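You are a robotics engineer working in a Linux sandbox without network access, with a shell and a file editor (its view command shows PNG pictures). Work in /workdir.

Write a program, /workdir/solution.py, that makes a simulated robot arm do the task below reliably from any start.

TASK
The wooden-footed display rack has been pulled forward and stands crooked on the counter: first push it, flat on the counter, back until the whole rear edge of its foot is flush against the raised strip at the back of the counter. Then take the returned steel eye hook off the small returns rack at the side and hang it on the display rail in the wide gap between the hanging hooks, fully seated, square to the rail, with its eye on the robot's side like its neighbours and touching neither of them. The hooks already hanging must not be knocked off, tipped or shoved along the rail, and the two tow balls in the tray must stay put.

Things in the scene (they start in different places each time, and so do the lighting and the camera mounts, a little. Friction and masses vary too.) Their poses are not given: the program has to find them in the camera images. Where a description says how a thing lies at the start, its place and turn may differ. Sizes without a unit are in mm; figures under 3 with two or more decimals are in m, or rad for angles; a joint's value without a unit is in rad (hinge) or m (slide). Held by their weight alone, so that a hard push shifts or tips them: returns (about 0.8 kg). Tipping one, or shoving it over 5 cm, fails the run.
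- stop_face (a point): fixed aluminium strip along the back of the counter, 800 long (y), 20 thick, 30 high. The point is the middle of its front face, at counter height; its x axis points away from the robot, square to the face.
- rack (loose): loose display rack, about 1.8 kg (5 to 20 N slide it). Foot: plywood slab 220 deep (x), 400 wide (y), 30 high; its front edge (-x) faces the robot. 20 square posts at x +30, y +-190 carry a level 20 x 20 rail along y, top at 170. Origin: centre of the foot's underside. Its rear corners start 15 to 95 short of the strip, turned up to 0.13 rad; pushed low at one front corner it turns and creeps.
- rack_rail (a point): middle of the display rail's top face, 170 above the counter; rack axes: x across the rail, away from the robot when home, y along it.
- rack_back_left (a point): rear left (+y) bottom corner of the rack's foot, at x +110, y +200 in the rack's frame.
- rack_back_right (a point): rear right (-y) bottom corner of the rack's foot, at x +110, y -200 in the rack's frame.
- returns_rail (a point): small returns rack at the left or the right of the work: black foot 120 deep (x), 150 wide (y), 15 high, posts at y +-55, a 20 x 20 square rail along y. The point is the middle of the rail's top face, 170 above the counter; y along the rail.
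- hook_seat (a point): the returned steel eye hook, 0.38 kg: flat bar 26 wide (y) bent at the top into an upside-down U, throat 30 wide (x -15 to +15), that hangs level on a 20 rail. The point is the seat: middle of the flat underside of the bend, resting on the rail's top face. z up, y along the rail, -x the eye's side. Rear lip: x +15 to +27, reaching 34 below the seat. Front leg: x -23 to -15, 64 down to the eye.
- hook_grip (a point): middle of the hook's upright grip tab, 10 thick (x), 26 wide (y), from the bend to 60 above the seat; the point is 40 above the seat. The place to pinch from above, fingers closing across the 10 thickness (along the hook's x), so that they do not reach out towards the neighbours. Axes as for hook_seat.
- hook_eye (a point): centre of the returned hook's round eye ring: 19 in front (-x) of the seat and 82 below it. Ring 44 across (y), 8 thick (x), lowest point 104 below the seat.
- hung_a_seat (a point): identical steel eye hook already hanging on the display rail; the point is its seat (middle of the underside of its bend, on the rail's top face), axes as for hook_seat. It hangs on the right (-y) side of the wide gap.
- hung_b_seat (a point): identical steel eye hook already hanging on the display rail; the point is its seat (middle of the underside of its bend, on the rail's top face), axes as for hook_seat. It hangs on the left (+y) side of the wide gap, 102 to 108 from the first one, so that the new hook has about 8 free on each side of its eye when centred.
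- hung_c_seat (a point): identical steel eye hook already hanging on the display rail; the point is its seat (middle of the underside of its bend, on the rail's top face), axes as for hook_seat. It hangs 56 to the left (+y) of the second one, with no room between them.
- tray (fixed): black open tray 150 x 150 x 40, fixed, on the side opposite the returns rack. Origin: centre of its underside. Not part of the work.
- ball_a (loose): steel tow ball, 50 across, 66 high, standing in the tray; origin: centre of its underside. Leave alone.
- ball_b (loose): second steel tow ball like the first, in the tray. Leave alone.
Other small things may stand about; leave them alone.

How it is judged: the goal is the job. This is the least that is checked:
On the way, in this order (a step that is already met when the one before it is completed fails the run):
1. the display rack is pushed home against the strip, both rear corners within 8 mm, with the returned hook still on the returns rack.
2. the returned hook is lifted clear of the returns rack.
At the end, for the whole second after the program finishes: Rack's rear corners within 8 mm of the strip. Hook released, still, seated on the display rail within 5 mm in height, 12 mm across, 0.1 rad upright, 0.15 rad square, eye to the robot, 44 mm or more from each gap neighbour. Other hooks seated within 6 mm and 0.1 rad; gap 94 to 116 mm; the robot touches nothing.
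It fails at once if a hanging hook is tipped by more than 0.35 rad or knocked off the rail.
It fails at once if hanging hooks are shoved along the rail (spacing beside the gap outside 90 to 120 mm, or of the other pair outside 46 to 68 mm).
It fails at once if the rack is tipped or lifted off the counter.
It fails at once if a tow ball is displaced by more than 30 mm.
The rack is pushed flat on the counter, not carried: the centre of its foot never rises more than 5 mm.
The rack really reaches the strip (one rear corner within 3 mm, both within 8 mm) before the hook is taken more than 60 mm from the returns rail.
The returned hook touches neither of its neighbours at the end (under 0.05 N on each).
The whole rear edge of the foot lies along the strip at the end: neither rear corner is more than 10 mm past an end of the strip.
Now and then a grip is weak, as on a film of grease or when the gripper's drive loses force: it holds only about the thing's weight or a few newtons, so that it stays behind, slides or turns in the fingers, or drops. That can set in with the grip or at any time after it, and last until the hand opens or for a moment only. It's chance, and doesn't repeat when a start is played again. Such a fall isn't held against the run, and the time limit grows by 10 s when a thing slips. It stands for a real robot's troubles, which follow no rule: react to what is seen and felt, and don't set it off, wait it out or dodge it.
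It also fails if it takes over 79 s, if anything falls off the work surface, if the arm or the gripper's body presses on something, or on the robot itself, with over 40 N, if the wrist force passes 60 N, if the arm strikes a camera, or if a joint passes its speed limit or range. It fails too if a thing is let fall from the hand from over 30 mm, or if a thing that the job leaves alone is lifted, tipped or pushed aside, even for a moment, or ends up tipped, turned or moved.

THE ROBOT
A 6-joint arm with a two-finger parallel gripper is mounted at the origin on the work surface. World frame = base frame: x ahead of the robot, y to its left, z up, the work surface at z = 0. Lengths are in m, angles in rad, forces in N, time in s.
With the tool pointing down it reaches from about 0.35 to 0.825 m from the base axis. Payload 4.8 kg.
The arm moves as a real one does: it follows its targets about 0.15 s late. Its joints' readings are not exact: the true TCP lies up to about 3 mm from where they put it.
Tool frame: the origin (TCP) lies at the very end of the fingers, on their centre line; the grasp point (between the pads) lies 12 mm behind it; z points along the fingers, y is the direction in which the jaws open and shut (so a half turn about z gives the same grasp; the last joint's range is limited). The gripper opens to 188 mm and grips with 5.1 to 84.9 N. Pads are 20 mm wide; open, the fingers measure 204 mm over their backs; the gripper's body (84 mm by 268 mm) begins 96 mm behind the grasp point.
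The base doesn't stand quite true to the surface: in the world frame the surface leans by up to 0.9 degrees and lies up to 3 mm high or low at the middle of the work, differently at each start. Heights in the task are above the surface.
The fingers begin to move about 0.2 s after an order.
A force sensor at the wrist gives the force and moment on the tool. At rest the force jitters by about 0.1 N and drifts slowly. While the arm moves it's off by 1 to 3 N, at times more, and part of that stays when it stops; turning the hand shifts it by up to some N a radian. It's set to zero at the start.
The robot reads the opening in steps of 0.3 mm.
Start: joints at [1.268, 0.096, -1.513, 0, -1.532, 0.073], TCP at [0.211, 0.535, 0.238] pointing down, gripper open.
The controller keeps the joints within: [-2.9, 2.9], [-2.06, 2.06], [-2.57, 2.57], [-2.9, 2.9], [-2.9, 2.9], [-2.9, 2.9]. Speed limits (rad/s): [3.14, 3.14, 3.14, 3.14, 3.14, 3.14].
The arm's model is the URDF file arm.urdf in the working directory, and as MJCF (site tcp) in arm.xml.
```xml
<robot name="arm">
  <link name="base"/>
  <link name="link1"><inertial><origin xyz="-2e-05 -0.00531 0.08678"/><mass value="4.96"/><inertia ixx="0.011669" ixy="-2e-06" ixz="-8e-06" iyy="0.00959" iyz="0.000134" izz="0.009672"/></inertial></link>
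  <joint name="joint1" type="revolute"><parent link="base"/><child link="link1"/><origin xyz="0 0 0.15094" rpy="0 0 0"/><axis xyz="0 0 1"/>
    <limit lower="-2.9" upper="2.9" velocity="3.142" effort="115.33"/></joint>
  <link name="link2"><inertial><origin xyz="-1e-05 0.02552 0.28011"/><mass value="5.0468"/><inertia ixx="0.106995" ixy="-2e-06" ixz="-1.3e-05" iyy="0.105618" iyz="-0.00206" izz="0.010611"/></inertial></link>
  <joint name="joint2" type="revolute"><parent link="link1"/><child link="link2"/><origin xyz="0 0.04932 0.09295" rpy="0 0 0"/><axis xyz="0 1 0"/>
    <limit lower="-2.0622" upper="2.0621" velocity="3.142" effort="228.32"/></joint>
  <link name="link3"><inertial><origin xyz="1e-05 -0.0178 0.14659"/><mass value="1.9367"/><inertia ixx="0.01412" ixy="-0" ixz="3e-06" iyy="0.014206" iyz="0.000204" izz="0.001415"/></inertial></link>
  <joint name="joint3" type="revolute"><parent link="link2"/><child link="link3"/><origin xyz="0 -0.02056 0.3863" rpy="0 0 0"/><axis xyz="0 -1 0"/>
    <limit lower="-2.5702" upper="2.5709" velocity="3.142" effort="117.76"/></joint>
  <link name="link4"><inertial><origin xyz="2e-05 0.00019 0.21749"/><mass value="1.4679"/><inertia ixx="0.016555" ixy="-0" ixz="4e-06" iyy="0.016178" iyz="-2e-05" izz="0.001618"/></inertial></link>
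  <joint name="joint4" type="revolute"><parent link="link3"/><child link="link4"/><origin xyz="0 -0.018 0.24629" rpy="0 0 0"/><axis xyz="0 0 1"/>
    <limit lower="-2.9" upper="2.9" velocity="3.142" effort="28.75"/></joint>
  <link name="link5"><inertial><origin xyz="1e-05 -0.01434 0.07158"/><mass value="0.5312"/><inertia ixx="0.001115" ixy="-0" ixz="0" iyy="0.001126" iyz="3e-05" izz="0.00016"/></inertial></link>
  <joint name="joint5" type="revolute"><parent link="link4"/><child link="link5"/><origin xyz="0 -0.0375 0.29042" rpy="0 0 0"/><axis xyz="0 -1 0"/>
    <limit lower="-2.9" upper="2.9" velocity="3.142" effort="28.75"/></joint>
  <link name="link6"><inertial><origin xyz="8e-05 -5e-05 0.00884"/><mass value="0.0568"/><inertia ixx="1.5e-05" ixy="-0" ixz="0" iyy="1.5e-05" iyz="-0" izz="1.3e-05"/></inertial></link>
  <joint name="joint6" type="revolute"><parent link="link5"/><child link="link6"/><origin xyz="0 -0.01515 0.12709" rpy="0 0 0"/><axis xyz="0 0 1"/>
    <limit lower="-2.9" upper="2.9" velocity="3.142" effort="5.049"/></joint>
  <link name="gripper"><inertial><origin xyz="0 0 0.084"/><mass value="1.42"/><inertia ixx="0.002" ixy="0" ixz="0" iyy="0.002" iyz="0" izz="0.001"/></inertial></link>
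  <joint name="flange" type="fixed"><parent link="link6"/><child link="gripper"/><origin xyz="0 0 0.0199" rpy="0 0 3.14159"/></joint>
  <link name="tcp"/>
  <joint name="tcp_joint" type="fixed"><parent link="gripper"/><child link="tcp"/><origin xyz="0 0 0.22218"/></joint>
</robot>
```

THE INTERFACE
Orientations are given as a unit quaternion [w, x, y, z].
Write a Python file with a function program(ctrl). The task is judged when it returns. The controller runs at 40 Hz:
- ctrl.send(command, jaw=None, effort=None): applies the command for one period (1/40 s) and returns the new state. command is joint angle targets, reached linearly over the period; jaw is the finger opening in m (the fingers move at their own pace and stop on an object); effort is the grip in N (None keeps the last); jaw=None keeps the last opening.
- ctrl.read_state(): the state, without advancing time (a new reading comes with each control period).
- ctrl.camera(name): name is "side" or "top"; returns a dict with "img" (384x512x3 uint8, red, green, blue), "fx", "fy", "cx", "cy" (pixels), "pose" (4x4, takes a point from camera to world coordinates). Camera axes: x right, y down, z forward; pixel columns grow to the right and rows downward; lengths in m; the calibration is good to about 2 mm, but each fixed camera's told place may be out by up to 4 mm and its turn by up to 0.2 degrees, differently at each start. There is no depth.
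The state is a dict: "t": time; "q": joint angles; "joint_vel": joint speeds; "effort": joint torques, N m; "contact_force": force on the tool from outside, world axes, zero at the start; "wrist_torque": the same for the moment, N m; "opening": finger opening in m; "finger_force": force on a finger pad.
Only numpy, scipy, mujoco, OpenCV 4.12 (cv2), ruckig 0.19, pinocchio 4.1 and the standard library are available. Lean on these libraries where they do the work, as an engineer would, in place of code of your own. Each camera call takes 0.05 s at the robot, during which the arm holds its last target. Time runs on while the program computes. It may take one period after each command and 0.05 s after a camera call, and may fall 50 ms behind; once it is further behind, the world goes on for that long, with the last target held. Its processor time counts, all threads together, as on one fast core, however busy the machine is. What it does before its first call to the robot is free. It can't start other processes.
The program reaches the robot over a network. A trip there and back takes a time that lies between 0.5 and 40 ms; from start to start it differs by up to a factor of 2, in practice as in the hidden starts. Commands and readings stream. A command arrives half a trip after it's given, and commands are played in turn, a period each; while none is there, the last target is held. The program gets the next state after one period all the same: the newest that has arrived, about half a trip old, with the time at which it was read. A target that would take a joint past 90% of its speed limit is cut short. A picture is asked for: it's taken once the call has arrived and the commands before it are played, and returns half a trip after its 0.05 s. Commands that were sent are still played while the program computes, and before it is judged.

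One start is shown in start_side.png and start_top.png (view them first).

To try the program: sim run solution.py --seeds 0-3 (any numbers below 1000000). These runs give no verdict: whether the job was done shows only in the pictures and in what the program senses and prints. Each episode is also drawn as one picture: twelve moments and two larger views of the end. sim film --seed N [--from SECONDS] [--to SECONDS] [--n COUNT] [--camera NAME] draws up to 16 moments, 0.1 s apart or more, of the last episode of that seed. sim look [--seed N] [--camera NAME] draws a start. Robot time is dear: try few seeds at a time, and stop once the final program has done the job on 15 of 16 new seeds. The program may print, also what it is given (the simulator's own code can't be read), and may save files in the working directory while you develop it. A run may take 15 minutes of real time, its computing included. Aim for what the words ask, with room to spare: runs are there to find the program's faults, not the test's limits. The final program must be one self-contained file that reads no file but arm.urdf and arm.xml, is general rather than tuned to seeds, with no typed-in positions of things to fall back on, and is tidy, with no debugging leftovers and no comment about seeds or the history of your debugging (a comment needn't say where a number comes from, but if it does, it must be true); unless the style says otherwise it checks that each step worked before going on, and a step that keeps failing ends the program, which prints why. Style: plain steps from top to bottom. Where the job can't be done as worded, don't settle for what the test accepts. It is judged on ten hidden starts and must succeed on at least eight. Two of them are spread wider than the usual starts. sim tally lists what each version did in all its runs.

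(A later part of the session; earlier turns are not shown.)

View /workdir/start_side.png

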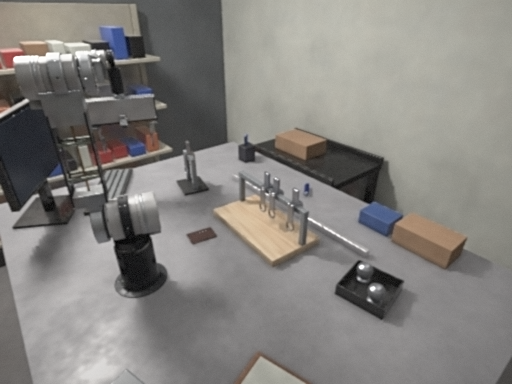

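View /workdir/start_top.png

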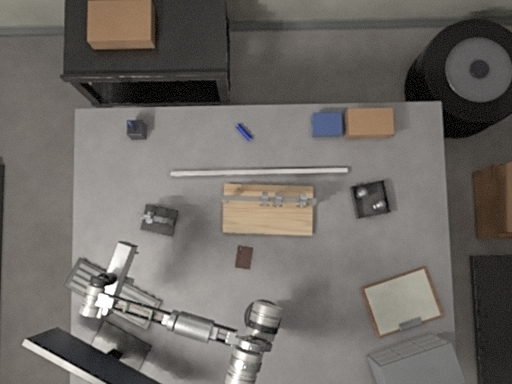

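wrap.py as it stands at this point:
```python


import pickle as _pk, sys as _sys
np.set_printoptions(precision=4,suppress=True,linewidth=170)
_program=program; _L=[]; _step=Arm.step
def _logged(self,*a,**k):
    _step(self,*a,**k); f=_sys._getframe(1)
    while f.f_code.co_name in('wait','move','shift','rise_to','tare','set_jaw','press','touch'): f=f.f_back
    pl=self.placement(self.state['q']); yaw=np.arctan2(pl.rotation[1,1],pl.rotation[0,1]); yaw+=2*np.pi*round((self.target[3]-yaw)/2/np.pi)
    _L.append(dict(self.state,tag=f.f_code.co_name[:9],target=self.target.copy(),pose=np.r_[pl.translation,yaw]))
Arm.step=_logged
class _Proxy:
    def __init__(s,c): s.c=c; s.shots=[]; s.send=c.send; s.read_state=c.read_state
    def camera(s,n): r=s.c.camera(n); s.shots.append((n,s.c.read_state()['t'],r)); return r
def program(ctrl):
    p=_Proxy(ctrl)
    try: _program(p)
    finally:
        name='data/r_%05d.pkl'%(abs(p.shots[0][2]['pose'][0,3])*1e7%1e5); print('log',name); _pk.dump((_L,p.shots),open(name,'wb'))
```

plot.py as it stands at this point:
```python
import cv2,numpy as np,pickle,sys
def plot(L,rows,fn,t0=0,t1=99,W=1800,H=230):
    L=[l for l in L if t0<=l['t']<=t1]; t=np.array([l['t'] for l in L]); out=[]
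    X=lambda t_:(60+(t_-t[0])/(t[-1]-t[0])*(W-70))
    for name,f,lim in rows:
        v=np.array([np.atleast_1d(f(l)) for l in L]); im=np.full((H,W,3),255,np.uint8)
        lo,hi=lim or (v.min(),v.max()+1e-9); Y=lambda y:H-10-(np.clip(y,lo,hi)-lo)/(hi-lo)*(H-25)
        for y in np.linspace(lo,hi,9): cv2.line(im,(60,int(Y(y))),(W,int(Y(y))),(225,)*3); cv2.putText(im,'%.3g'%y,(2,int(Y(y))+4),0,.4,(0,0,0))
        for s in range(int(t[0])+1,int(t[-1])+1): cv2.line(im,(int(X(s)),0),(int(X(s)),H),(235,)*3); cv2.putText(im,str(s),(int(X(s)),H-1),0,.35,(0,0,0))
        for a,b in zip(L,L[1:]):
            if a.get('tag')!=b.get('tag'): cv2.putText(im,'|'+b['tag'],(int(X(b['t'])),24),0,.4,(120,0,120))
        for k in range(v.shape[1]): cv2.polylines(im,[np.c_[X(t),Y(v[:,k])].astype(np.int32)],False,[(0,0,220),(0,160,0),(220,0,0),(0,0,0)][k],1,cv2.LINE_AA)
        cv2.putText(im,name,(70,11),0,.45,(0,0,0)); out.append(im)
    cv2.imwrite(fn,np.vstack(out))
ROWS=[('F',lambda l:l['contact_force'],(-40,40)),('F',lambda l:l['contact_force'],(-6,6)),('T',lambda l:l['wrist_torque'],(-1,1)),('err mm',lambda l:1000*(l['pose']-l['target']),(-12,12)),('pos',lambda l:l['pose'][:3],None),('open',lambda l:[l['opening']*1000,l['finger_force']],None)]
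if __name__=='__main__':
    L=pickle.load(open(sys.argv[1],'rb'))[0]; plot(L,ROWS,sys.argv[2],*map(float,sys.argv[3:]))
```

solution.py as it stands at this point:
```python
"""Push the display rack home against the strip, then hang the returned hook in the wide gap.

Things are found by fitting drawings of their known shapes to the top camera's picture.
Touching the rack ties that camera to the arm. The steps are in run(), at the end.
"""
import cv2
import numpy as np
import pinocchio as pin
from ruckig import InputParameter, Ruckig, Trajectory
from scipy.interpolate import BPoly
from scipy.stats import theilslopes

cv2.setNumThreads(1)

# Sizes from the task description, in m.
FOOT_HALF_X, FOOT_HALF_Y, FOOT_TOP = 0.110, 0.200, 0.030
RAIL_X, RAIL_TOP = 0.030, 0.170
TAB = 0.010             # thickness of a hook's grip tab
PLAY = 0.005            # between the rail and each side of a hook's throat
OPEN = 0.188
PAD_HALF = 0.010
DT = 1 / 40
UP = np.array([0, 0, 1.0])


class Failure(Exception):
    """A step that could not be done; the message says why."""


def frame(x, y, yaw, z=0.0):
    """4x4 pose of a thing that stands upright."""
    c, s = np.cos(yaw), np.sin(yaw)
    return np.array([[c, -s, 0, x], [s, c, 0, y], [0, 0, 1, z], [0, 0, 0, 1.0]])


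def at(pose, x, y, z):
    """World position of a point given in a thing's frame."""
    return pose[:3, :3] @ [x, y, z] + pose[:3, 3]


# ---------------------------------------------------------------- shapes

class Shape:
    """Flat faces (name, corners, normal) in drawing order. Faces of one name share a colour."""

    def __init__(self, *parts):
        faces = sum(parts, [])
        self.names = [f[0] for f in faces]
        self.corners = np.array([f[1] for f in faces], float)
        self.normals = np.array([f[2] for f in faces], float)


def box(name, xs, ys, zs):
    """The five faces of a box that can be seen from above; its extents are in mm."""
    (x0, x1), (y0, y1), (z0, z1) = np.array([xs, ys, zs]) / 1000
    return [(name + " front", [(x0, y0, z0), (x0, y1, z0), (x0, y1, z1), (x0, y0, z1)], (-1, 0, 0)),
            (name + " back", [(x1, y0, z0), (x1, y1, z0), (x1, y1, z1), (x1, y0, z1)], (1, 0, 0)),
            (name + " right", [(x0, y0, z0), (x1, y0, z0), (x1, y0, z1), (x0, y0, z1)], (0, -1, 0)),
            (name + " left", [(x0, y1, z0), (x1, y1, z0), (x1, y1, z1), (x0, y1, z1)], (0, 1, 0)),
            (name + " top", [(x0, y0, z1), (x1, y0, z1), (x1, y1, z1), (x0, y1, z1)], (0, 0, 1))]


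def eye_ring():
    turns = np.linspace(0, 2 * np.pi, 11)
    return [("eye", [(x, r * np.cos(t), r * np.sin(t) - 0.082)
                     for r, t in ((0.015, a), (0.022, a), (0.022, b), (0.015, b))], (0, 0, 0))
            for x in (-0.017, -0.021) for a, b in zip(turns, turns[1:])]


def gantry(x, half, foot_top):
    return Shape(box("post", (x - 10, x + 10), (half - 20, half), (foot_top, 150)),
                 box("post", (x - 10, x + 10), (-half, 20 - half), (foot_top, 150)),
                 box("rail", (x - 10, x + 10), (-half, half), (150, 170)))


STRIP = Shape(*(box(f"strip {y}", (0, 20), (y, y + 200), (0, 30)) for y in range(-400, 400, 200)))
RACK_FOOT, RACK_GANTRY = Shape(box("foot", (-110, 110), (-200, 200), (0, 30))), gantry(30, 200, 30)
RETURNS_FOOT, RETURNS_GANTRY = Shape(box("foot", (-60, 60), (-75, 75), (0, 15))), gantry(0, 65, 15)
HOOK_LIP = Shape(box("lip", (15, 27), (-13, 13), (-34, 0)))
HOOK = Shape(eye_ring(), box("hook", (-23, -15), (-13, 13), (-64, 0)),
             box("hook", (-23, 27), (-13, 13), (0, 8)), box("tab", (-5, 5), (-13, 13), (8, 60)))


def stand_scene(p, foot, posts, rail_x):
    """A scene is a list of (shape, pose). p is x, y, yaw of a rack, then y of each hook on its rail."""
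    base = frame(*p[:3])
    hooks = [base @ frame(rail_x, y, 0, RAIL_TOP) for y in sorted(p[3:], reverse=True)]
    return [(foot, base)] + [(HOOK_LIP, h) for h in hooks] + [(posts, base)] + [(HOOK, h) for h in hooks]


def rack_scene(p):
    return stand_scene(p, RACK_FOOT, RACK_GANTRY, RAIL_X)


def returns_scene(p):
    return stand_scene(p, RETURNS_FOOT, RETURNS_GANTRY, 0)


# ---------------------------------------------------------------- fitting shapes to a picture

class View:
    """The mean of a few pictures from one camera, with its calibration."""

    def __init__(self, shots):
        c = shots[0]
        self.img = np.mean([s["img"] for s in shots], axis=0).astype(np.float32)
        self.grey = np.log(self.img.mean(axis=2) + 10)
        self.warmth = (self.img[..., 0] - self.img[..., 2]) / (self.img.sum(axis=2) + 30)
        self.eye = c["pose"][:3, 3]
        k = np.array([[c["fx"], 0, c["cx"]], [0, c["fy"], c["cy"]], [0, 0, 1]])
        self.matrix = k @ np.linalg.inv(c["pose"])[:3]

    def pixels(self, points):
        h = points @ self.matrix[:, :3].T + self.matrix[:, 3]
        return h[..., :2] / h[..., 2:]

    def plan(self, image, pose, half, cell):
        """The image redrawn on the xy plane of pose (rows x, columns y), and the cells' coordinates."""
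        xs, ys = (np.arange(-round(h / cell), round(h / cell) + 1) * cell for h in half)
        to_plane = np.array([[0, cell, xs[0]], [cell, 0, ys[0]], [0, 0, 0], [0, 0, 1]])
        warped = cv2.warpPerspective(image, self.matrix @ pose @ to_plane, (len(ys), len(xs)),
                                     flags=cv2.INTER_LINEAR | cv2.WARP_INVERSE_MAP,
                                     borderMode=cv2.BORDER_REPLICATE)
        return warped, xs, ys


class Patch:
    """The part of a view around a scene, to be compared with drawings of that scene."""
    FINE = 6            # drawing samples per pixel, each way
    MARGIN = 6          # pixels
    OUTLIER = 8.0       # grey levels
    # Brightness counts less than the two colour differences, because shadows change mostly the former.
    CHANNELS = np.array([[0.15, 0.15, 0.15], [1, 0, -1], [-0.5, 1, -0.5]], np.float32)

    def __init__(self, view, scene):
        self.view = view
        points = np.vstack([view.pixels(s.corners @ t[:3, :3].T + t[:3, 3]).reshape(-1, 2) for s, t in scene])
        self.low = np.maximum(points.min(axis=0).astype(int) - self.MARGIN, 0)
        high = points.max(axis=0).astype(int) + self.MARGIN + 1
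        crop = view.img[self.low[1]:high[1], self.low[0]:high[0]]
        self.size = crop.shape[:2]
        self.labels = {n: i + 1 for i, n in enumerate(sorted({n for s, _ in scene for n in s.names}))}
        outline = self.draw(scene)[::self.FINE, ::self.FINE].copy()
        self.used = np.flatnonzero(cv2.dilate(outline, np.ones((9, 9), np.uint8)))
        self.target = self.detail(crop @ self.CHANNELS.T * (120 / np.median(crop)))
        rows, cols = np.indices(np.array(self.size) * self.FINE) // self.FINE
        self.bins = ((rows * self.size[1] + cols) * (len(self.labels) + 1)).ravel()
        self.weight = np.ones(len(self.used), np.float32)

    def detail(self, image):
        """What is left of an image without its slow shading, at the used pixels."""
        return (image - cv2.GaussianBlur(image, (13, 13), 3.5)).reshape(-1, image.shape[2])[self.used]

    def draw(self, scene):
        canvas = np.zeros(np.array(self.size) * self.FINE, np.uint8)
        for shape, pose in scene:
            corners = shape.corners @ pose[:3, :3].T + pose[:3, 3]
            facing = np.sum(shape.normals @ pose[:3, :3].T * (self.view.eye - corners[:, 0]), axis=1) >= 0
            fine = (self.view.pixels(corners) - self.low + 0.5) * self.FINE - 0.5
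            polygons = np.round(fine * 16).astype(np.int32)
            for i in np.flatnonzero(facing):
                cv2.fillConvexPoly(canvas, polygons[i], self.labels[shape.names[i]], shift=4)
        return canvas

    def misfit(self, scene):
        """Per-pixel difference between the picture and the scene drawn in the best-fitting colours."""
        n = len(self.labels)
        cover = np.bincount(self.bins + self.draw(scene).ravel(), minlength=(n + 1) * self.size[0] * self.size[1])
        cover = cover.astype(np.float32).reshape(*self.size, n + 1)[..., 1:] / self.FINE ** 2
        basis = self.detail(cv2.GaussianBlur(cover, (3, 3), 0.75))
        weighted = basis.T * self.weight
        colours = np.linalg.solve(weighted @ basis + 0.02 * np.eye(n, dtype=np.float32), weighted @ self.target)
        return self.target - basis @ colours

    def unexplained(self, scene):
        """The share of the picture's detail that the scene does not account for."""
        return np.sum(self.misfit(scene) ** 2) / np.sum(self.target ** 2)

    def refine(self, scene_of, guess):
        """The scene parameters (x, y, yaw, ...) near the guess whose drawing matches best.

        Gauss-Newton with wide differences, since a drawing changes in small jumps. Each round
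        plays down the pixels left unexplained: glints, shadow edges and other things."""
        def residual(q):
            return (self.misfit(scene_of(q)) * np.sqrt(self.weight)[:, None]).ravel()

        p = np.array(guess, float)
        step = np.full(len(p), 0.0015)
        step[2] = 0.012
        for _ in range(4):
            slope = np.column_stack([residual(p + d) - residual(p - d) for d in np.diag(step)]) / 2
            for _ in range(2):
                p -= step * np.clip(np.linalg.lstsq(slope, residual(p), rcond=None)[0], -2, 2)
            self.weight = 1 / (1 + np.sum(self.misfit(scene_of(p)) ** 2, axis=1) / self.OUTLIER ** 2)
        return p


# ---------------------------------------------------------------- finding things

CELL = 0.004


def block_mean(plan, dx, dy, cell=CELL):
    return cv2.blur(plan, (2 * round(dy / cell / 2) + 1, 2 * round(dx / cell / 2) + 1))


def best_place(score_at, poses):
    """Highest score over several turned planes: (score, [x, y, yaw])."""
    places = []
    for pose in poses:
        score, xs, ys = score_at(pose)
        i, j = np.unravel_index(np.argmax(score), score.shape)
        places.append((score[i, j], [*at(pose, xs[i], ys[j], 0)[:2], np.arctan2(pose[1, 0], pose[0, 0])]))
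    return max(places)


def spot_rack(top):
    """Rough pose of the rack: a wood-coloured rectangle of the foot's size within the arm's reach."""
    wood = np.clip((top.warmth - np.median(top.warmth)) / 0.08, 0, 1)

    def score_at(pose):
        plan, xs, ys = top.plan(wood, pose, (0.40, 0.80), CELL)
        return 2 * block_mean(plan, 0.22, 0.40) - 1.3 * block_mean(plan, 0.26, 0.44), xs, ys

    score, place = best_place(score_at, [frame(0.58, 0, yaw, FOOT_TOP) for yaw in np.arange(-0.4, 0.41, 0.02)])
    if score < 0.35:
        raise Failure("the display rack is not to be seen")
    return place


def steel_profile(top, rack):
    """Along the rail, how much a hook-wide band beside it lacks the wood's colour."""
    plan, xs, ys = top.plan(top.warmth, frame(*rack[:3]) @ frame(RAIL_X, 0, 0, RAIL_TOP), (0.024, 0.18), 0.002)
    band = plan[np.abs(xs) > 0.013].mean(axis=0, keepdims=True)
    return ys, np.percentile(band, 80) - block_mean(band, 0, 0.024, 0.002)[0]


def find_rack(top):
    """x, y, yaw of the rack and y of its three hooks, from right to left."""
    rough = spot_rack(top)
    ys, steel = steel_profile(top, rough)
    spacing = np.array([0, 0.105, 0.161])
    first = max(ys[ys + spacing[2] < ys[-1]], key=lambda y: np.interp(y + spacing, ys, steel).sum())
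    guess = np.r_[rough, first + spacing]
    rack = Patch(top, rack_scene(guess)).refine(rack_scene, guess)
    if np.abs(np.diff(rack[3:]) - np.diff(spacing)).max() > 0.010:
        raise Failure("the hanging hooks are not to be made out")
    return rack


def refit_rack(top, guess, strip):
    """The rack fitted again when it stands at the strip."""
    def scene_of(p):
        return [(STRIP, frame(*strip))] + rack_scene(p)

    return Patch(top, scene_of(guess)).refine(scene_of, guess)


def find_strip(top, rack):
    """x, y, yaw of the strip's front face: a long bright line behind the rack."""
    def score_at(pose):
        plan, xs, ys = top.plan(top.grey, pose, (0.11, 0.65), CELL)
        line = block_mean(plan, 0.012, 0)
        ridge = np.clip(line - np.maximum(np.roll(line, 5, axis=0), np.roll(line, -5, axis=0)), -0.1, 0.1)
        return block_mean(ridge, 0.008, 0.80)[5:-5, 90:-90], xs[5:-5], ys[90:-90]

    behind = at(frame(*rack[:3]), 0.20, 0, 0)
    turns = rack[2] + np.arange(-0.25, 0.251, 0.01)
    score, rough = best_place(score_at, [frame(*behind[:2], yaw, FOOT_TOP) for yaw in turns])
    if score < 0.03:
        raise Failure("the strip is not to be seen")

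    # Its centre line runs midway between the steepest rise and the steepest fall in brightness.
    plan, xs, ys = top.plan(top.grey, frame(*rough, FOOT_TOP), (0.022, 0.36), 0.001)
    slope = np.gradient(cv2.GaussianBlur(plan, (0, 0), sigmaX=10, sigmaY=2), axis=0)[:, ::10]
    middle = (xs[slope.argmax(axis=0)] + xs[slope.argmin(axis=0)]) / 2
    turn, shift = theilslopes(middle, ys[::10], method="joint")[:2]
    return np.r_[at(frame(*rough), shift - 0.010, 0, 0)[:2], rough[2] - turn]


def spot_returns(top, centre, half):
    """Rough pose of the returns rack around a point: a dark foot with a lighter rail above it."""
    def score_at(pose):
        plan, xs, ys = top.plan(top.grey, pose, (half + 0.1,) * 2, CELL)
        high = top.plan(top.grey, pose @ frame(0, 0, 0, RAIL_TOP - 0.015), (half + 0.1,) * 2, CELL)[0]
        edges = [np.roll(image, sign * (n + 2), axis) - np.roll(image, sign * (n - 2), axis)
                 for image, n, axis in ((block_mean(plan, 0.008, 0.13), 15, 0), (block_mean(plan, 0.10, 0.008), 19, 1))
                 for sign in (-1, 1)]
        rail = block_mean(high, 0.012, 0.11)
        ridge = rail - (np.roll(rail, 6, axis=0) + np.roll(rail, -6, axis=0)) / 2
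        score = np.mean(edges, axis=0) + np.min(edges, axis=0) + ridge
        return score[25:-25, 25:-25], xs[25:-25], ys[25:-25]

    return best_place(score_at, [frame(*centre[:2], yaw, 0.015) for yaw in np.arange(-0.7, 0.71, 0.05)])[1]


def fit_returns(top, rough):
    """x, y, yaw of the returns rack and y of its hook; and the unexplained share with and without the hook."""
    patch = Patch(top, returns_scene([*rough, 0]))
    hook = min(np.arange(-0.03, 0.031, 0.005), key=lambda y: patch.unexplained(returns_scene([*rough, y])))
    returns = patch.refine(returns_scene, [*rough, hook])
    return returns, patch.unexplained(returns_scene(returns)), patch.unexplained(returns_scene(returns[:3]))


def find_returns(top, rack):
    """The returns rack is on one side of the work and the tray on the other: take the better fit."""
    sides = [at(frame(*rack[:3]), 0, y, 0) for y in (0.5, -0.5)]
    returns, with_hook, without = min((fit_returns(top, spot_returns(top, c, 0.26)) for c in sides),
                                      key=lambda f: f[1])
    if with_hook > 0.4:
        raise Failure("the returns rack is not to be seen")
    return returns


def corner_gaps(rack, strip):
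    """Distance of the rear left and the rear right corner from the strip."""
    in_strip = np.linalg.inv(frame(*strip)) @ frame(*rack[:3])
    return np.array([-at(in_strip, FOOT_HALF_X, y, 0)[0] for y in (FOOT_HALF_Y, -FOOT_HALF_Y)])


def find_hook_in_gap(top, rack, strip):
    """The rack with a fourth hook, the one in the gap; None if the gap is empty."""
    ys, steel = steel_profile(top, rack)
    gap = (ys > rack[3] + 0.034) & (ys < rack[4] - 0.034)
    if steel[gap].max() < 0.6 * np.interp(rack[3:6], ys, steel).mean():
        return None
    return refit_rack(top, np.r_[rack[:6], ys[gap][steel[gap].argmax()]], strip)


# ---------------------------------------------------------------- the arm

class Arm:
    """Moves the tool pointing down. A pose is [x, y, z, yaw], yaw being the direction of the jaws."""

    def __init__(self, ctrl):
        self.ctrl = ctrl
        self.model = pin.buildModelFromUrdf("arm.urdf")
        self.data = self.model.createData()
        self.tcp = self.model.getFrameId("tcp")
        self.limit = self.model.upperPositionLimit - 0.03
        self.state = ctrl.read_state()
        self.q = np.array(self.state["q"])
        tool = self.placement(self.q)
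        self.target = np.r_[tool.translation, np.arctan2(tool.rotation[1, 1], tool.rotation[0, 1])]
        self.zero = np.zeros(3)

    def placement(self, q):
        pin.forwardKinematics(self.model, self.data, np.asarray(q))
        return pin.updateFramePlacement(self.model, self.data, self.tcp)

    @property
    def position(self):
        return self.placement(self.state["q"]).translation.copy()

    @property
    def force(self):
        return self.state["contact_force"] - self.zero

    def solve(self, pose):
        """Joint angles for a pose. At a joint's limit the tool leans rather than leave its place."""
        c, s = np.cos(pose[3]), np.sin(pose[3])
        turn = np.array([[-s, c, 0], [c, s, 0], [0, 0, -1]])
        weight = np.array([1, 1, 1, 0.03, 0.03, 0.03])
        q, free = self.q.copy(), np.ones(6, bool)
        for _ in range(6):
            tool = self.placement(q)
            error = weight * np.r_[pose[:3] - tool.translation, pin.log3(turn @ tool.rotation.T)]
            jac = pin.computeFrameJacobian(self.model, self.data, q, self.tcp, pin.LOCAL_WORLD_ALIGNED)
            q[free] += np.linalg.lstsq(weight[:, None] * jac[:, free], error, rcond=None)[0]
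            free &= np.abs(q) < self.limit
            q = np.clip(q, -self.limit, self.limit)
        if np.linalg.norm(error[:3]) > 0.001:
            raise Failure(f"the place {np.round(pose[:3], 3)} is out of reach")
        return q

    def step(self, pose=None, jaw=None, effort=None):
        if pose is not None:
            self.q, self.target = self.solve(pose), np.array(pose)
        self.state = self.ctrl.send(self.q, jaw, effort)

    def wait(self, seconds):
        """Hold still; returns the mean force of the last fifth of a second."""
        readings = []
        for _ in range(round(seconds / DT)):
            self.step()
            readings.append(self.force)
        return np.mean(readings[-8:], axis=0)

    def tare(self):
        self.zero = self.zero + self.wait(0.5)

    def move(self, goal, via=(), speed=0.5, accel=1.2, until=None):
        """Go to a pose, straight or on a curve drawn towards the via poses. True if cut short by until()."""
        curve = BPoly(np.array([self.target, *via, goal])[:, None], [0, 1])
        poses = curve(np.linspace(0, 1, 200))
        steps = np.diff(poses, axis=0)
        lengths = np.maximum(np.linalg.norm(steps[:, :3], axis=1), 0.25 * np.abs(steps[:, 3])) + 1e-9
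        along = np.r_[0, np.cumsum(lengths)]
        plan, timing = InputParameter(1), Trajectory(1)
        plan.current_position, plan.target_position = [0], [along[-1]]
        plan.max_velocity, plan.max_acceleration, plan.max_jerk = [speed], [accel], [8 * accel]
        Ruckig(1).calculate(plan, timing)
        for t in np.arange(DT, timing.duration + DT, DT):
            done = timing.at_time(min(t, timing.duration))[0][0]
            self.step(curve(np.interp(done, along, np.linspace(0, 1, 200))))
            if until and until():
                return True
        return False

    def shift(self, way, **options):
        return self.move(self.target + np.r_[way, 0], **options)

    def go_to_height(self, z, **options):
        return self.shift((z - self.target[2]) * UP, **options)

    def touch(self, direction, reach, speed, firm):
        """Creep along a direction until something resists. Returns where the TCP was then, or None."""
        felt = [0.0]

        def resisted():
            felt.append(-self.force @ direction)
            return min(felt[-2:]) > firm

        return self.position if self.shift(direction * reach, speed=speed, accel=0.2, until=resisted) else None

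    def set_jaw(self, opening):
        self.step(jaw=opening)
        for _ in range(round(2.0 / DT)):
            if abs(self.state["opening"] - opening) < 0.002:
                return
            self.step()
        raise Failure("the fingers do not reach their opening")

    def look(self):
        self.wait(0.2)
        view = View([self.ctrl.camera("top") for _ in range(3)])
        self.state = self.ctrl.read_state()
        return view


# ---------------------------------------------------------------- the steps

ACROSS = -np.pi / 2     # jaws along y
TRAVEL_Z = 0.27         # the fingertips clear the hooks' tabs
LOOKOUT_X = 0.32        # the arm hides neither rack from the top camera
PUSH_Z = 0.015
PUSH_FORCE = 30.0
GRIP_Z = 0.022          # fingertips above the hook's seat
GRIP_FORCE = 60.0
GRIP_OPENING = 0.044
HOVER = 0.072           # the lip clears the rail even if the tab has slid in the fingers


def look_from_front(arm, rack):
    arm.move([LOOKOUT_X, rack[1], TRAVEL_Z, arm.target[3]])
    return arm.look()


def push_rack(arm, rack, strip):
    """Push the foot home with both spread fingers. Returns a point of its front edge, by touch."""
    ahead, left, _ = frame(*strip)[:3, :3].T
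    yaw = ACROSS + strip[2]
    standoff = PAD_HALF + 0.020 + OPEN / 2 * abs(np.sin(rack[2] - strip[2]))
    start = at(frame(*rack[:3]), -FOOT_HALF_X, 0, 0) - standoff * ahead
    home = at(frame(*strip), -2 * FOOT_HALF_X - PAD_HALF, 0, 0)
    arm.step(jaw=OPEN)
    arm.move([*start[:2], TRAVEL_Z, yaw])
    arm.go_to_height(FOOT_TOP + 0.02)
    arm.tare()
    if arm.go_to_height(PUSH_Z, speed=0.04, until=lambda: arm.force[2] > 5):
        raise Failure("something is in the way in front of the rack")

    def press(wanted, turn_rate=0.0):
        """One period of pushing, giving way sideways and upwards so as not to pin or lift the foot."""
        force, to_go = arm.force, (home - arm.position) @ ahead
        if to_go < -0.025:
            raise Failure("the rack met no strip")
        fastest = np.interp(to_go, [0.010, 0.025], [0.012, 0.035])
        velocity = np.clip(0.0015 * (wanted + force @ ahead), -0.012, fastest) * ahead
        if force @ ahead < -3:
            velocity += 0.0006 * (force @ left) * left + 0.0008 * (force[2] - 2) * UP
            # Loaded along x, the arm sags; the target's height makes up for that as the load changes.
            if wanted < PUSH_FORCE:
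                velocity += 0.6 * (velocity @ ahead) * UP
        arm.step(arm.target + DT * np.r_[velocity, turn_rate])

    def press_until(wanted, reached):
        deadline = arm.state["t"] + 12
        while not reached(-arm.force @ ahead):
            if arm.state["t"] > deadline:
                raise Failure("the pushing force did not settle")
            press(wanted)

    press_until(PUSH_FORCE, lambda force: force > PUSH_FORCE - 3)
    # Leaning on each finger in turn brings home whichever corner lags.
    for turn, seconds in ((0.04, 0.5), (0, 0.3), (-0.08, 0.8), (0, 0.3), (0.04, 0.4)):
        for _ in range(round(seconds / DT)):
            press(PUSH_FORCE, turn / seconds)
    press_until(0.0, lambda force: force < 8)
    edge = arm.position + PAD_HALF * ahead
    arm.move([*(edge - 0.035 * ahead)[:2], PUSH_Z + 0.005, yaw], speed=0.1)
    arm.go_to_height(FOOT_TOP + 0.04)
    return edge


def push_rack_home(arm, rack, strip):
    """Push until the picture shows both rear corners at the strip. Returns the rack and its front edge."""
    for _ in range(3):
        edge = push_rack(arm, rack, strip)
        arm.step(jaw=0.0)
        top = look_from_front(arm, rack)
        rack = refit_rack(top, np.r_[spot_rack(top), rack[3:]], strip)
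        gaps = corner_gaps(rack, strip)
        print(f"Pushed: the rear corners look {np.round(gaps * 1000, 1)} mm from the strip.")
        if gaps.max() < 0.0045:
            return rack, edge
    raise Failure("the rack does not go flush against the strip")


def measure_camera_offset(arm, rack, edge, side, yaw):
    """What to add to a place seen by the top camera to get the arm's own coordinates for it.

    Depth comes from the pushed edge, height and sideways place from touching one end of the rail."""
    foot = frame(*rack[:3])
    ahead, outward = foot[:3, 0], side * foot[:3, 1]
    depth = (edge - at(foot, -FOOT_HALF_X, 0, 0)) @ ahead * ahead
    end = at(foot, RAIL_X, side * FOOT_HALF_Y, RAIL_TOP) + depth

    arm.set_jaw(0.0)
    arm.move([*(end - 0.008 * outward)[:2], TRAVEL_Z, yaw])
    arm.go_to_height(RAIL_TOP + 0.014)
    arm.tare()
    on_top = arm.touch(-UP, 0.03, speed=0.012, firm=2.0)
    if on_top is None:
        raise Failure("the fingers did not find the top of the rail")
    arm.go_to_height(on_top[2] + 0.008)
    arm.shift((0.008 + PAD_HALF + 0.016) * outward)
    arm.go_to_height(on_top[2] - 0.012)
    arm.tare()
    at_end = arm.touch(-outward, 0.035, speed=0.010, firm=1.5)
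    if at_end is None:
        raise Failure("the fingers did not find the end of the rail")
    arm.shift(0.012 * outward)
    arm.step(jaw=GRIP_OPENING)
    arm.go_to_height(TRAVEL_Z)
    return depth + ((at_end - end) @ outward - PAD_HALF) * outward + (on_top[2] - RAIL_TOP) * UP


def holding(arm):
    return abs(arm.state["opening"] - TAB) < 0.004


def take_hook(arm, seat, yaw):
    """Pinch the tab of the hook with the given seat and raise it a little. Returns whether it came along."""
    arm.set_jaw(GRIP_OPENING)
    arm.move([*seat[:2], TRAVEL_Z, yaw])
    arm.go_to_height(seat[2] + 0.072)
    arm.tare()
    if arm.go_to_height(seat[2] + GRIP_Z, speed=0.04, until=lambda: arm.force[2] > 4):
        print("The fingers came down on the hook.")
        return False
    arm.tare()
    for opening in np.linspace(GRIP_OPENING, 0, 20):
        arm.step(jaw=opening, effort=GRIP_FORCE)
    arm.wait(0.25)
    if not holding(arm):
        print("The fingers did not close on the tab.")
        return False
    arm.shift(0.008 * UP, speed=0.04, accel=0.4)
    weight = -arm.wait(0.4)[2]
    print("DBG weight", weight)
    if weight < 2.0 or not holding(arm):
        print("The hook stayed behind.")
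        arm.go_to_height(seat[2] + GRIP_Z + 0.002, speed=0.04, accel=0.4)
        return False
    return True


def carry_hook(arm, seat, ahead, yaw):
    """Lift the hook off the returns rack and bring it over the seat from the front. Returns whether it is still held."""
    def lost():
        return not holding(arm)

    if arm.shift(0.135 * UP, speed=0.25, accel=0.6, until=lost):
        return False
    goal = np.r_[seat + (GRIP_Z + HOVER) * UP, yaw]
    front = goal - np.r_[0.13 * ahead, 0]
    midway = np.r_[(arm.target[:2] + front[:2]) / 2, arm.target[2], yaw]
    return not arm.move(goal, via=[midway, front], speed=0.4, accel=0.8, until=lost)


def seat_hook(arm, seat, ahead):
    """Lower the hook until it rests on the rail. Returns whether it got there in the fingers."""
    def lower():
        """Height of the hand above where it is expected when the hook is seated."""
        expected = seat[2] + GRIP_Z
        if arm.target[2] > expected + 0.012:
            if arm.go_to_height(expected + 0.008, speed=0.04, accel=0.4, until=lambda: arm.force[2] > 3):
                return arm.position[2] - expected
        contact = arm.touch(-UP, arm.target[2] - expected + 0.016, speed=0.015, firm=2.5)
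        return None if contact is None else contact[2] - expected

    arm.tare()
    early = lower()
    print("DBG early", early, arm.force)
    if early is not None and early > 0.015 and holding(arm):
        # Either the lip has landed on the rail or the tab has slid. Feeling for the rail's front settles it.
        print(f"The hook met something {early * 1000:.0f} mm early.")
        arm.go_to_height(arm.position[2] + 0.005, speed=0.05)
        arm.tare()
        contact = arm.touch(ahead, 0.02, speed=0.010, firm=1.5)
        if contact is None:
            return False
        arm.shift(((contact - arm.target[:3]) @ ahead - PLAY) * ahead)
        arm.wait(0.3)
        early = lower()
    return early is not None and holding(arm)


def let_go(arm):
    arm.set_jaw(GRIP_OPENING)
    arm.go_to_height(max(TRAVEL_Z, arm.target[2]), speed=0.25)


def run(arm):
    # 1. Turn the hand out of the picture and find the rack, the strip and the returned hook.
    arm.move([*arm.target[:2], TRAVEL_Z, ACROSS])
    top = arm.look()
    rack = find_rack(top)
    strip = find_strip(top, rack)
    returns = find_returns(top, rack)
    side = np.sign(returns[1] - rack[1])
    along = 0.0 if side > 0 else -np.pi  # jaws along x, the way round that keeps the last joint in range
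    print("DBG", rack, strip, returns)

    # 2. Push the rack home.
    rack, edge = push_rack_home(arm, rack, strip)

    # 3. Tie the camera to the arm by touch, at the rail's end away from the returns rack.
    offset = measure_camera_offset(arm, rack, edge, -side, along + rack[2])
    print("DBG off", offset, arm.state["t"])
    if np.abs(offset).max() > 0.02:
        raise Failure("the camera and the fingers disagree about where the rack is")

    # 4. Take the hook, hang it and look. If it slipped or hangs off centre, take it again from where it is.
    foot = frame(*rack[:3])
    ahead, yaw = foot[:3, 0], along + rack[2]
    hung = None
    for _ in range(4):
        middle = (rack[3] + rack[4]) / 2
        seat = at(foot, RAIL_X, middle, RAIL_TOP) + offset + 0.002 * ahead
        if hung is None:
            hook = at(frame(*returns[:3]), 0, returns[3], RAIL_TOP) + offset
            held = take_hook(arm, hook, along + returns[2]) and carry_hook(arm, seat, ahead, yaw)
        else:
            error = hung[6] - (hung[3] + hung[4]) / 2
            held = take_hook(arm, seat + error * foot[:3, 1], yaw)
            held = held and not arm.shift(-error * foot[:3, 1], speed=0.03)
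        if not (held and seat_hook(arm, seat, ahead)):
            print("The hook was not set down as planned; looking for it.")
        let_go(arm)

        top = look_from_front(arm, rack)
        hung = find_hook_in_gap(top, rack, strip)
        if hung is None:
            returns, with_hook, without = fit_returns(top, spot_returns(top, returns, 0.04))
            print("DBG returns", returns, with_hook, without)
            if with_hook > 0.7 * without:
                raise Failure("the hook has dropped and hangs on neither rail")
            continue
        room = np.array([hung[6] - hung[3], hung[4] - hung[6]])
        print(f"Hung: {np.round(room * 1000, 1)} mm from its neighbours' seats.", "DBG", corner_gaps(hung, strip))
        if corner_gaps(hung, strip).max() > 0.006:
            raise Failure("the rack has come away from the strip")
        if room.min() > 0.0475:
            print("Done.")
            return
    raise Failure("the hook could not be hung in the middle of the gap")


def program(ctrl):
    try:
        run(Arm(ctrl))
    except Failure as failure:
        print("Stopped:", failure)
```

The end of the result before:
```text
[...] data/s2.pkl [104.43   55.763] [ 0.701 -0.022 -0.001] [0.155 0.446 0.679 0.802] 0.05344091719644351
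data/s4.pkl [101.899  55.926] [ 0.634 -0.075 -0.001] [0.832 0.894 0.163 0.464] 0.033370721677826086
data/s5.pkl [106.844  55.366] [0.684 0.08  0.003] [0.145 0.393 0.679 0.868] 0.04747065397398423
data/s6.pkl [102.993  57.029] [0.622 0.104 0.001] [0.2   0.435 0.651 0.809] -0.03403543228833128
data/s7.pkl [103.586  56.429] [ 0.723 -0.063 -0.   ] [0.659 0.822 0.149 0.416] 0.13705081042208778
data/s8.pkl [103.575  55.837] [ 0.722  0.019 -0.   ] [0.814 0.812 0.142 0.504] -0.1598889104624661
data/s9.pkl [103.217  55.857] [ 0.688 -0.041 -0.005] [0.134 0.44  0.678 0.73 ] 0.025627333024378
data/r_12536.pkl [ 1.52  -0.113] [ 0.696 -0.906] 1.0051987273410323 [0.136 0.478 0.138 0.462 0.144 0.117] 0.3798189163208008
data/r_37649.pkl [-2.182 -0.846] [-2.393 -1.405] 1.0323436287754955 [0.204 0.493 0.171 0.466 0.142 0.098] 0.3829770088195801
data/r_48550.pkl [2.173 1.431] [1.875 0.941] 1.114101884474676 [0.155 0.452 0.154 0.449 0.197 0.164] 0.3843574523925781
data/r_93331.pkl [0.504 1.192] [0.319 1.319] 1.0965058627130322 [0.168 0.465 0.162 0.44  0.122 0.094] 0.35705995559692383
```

```bash
cd /workdir; sed -i 's/with_hook > 0.4:/with_hook > 0.45:/' solution.py; sed -i "s/'shift','rise_to'/'shift','go_to_height','press_until','look','lower'/" wrap.py; cat solution.py wrap.py > dev.py; sim run dev.py --seeds 4-11
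```

```text
seed 4: ran (43.54 s, 1.22 s of it while the program computed)
  peaks (forces smoothed over 0.04 s; joint_speed as a share of its limit): {'wrist_N': 32.59, 'joint_speed': 0.72}
  printed:
    DBG [ 0.5591 -0.0234  0.0744 -0.0397  0.0652  0.121 ] [ 0.7343 -0.0367 -0.003 ] [ 0.5681 -0.3541  0.044  -0.0001]
    Pushed: the rear corners look [-1.6 -1.3] mm from the strip.
    DBG off [ 0.0024  0.0029 -0.0004] 26.8667
    DBG weight 3.6869040136418185
    DBG early -0.001702544838985659 [-1.3118  0.2953  6.1345]
    Hung: [52.2 53.4] mm from its neighbours' seats. DBG [-0.0013 -0.0012]
    Done.
    log data/r_62774.pkl
seed 5: ran (45.53 s, 1.23 s of it while the program computed)
  peaks (forces smoothed over 0.04 s; joint_speed as a share of its limit): {'wrist_N': 33.74, 'joint_speed': 0.7}
  printed:
    DBG [ 0.528  -0.1089 -0.0261 -0.1417 -0.0374  0.0172] [ 0.6993 -0.0619 -0.004 ] [ 0.443   0.4531 -0.2184 -0.0106]
    Pushed: the rear corners look [0.1 0.1] mm from the strip.
    DBG off [ 0.0008 -0.0023 -0.0066] 27.1917
    DBG weight 3.910482282357205
    DBG early -0.008268850867935551 [-0.2018 -0.4256  3.5227]
    Hung: [50.3 53.3] mm from its neighbours' seats. DBG [-0.0007 -0.0002]
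    Done.
    log data/r_51785.pkl
seed 6: ran (42.88 s, 1.23 s of it while the program computed)
  peaks (forces smoothed over 0.04 s; joint_speed as a share of its limit): {'wrist_N': 36.86, 'joint_speed': 0.85}
  printed:
    DBG [ 0.5156  0.1297  0.0505 -0.0633  0.0435  0.0989] [0.6838 0.0798 0.0029] [ 0.5204  0.4421 -0.0264 -0.0104]
    Pushed: the rear corners look [-0.9 -0.6] mm from the strip.
    DBG off [-0.0013  0.0052 -0.0005] 26.4333
    DBG weight 3.649628648199425
    DBG early -0.0015312998793334809 [-0.2219  0.2137  2.9296]
    Hung: [51.2 55.8] mm from its neighbours' seats. DBG [-0.001  -0.0009]
    Done.
    log data/r_67228.pkl
seed 7: ran (42.92 s, 1.24 s of it while the program computed)
  peaks (forces smoothed over 0.04 s; joint_speed as a share of its limit): {'wrist_N': 38.93, 'joint_speed': 0.82}
  printed:
    DBG [ 0.4496  0.081  -0.1269 -0.0518  0.0512  0.1082] [0.6221 0.1036 0.0007] [ 0.4337  0.4797  0.2468 -0.0019]
    Pushed: the rear corners look [1.8 1.5] mm from the strip.
    DBG off [-0.0011  0.0014 -0.0013] 26.075
    DBG weight 3.7485199179447606
    DBG early -0.00392231065680726 [-0.1154 -0.0035  5.9266]
    Hung: [52.2 51.4] mm from its neighbours' seats. DBG [0.0015 0.0012]
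    Done.
    log data/r_71619.pkl
seed 8: ran (42.83 s, 1.16 s of it while the program computed)
  peaks (forces smoothed over 0.04 s; joint_speed as a share of its limit): {'wrist_N': 34.02, 'joint_speed': 0.73}
  printed:
    DBG [ 0.5658 -0.0231 -0.0198 -0.1315 -0.0279  0.0285] [ 0.7234 -0.0627 -0.0004] [ 0.482  -0.4975  0.0687 -0.0038]
    Pushed: the rear corners look [-0.5  0.1] mm from the strip.
    DBG off [-0.0012  0.0024 -0.0028] 25.6167
    DBG weight 4.233239733366848
    DBG early -0.0014136546887085488 [0.2557 0.2251 5.5464]
    Hung: [51.8 52.6] mm from its neighbours' seats. DBG [-0.0016 -0.0006]
    Done.
    log data/r_83785.pkl
seed 9: ran (42.81 s, 1.18 s of it while the program computed)
  peaks (forces smoothed over 0.04 s; joint_speed as a share of its limit): {'wrist_N': 33.89, 'joint_speed': 0.69}
  printed:
    DBG [ 0.5649  0.04    0.0933 -0.1425 -0.0387  0.017 ] [ 0.7225  0.0185 -0.0003] [ 0.386  -0.3157  0.1131  0.0097]
    Pushed: the rear corners look [-0.1  0.1] mm from the strip.
    DBG off [-0.0061 -0.0003 -0.0048] 25.8583
    DBG weight 4.229283342580617
    DBG early -0.004028107473650955 [-0.4995  0.4827  6.2187]
    Hung: [49.9 52.6] mm from its neighbours' seats. DBG [-0.0007 -0.0013]
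    Done.
    log data/r_65615.pkl
seed 10: ran (43.83 s, 1.22 s of it while the program computed)
  peaks (forces smoothed over 0.04 s; joint_speed as a share of its limit): {'wrist_N': 32.62, 'joint_speed': 0.75}
  printed:
    DBG [ 0.5145 -0.0427  0.0469 -0.095   0.0085  0.0641] [ 0.688  -0.0413 -0.0043] [ 0.4582  0.3613  0.2075 -0.0079]
    Pushed: the rear corners look [-1.  -0.9] mm from the strip.
    DBG off [-0.001  -0.0011 -0.0026] 26.5917
    DBG weight 3.975111639984774
    DBG early -0.00406076648583828 [-0.7486  0.8261  5.607 ]
    Hung: [50.9 53. ] mm from its neighbours' seats. DBG [-0.0015 -0.0016]
    Done.
    log data/r_44379.pkl
seed 11: ran (43.74 s, 1.09 s of it while the program computed)
  peaks (forces smoothed over 0.04 s; joint_speed as a share of its limit): {'wrist_N': 37.93, 'joint_speed': 0.81}
  printed:
    DBG [ 0.4713  0.0593 -0.1079 -0.0289  0.0758  0.1308] [0.6495 0.0937 0.0021] [ 0.4541  0.4749  0.0247 -0.0067]
    Pushed: the rear corners look [1.6 0.8] mm from the strip.
    DBG off [ 0.0061  0.0031 -0.0032] 27.3083
    DBG weight 3.9828104400130595
    DBG early 0.002498875411760332 [-0.0377  0.4125  4.0238]
    Hung: [53.5 51.3] mm from its neighbours' seats. DBG [0.0016 0.0005]
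    Done.
    log data/r_94133.pkl
seed 4 drawn, picture: /workdir/pics/film_30_4.png
seed 5 drawn, picture: /workdir/pics/film_30_5.png
seed 6 drawn, picture: /workdir/pics/film_30_6.png
seed 7 drawn, picture: /workdir/pics/film_30_7.png
seed 8 drawn, picture: /workdir/pics/film_30_8.png
seed 9 drawn, picture: /workdir/pics/film_30_9.png
seed 10 drawn, picture: /workdir/pics/film_30_10.png
seed 11 drawn, picture: /workdir/pics/film_30_11.png
8 run
```

```bash
cd /workdir; sed -i "s/lambda l:l\['wrist_torque'\],(-1,1)/lambda l:l['wrist_torque'],(-4,4)/" plot.py; python plot.py data/r_71619.pkl /tmp/a.png
```

View /tmp/a.png

View /workdir/pics/film_30_7.png

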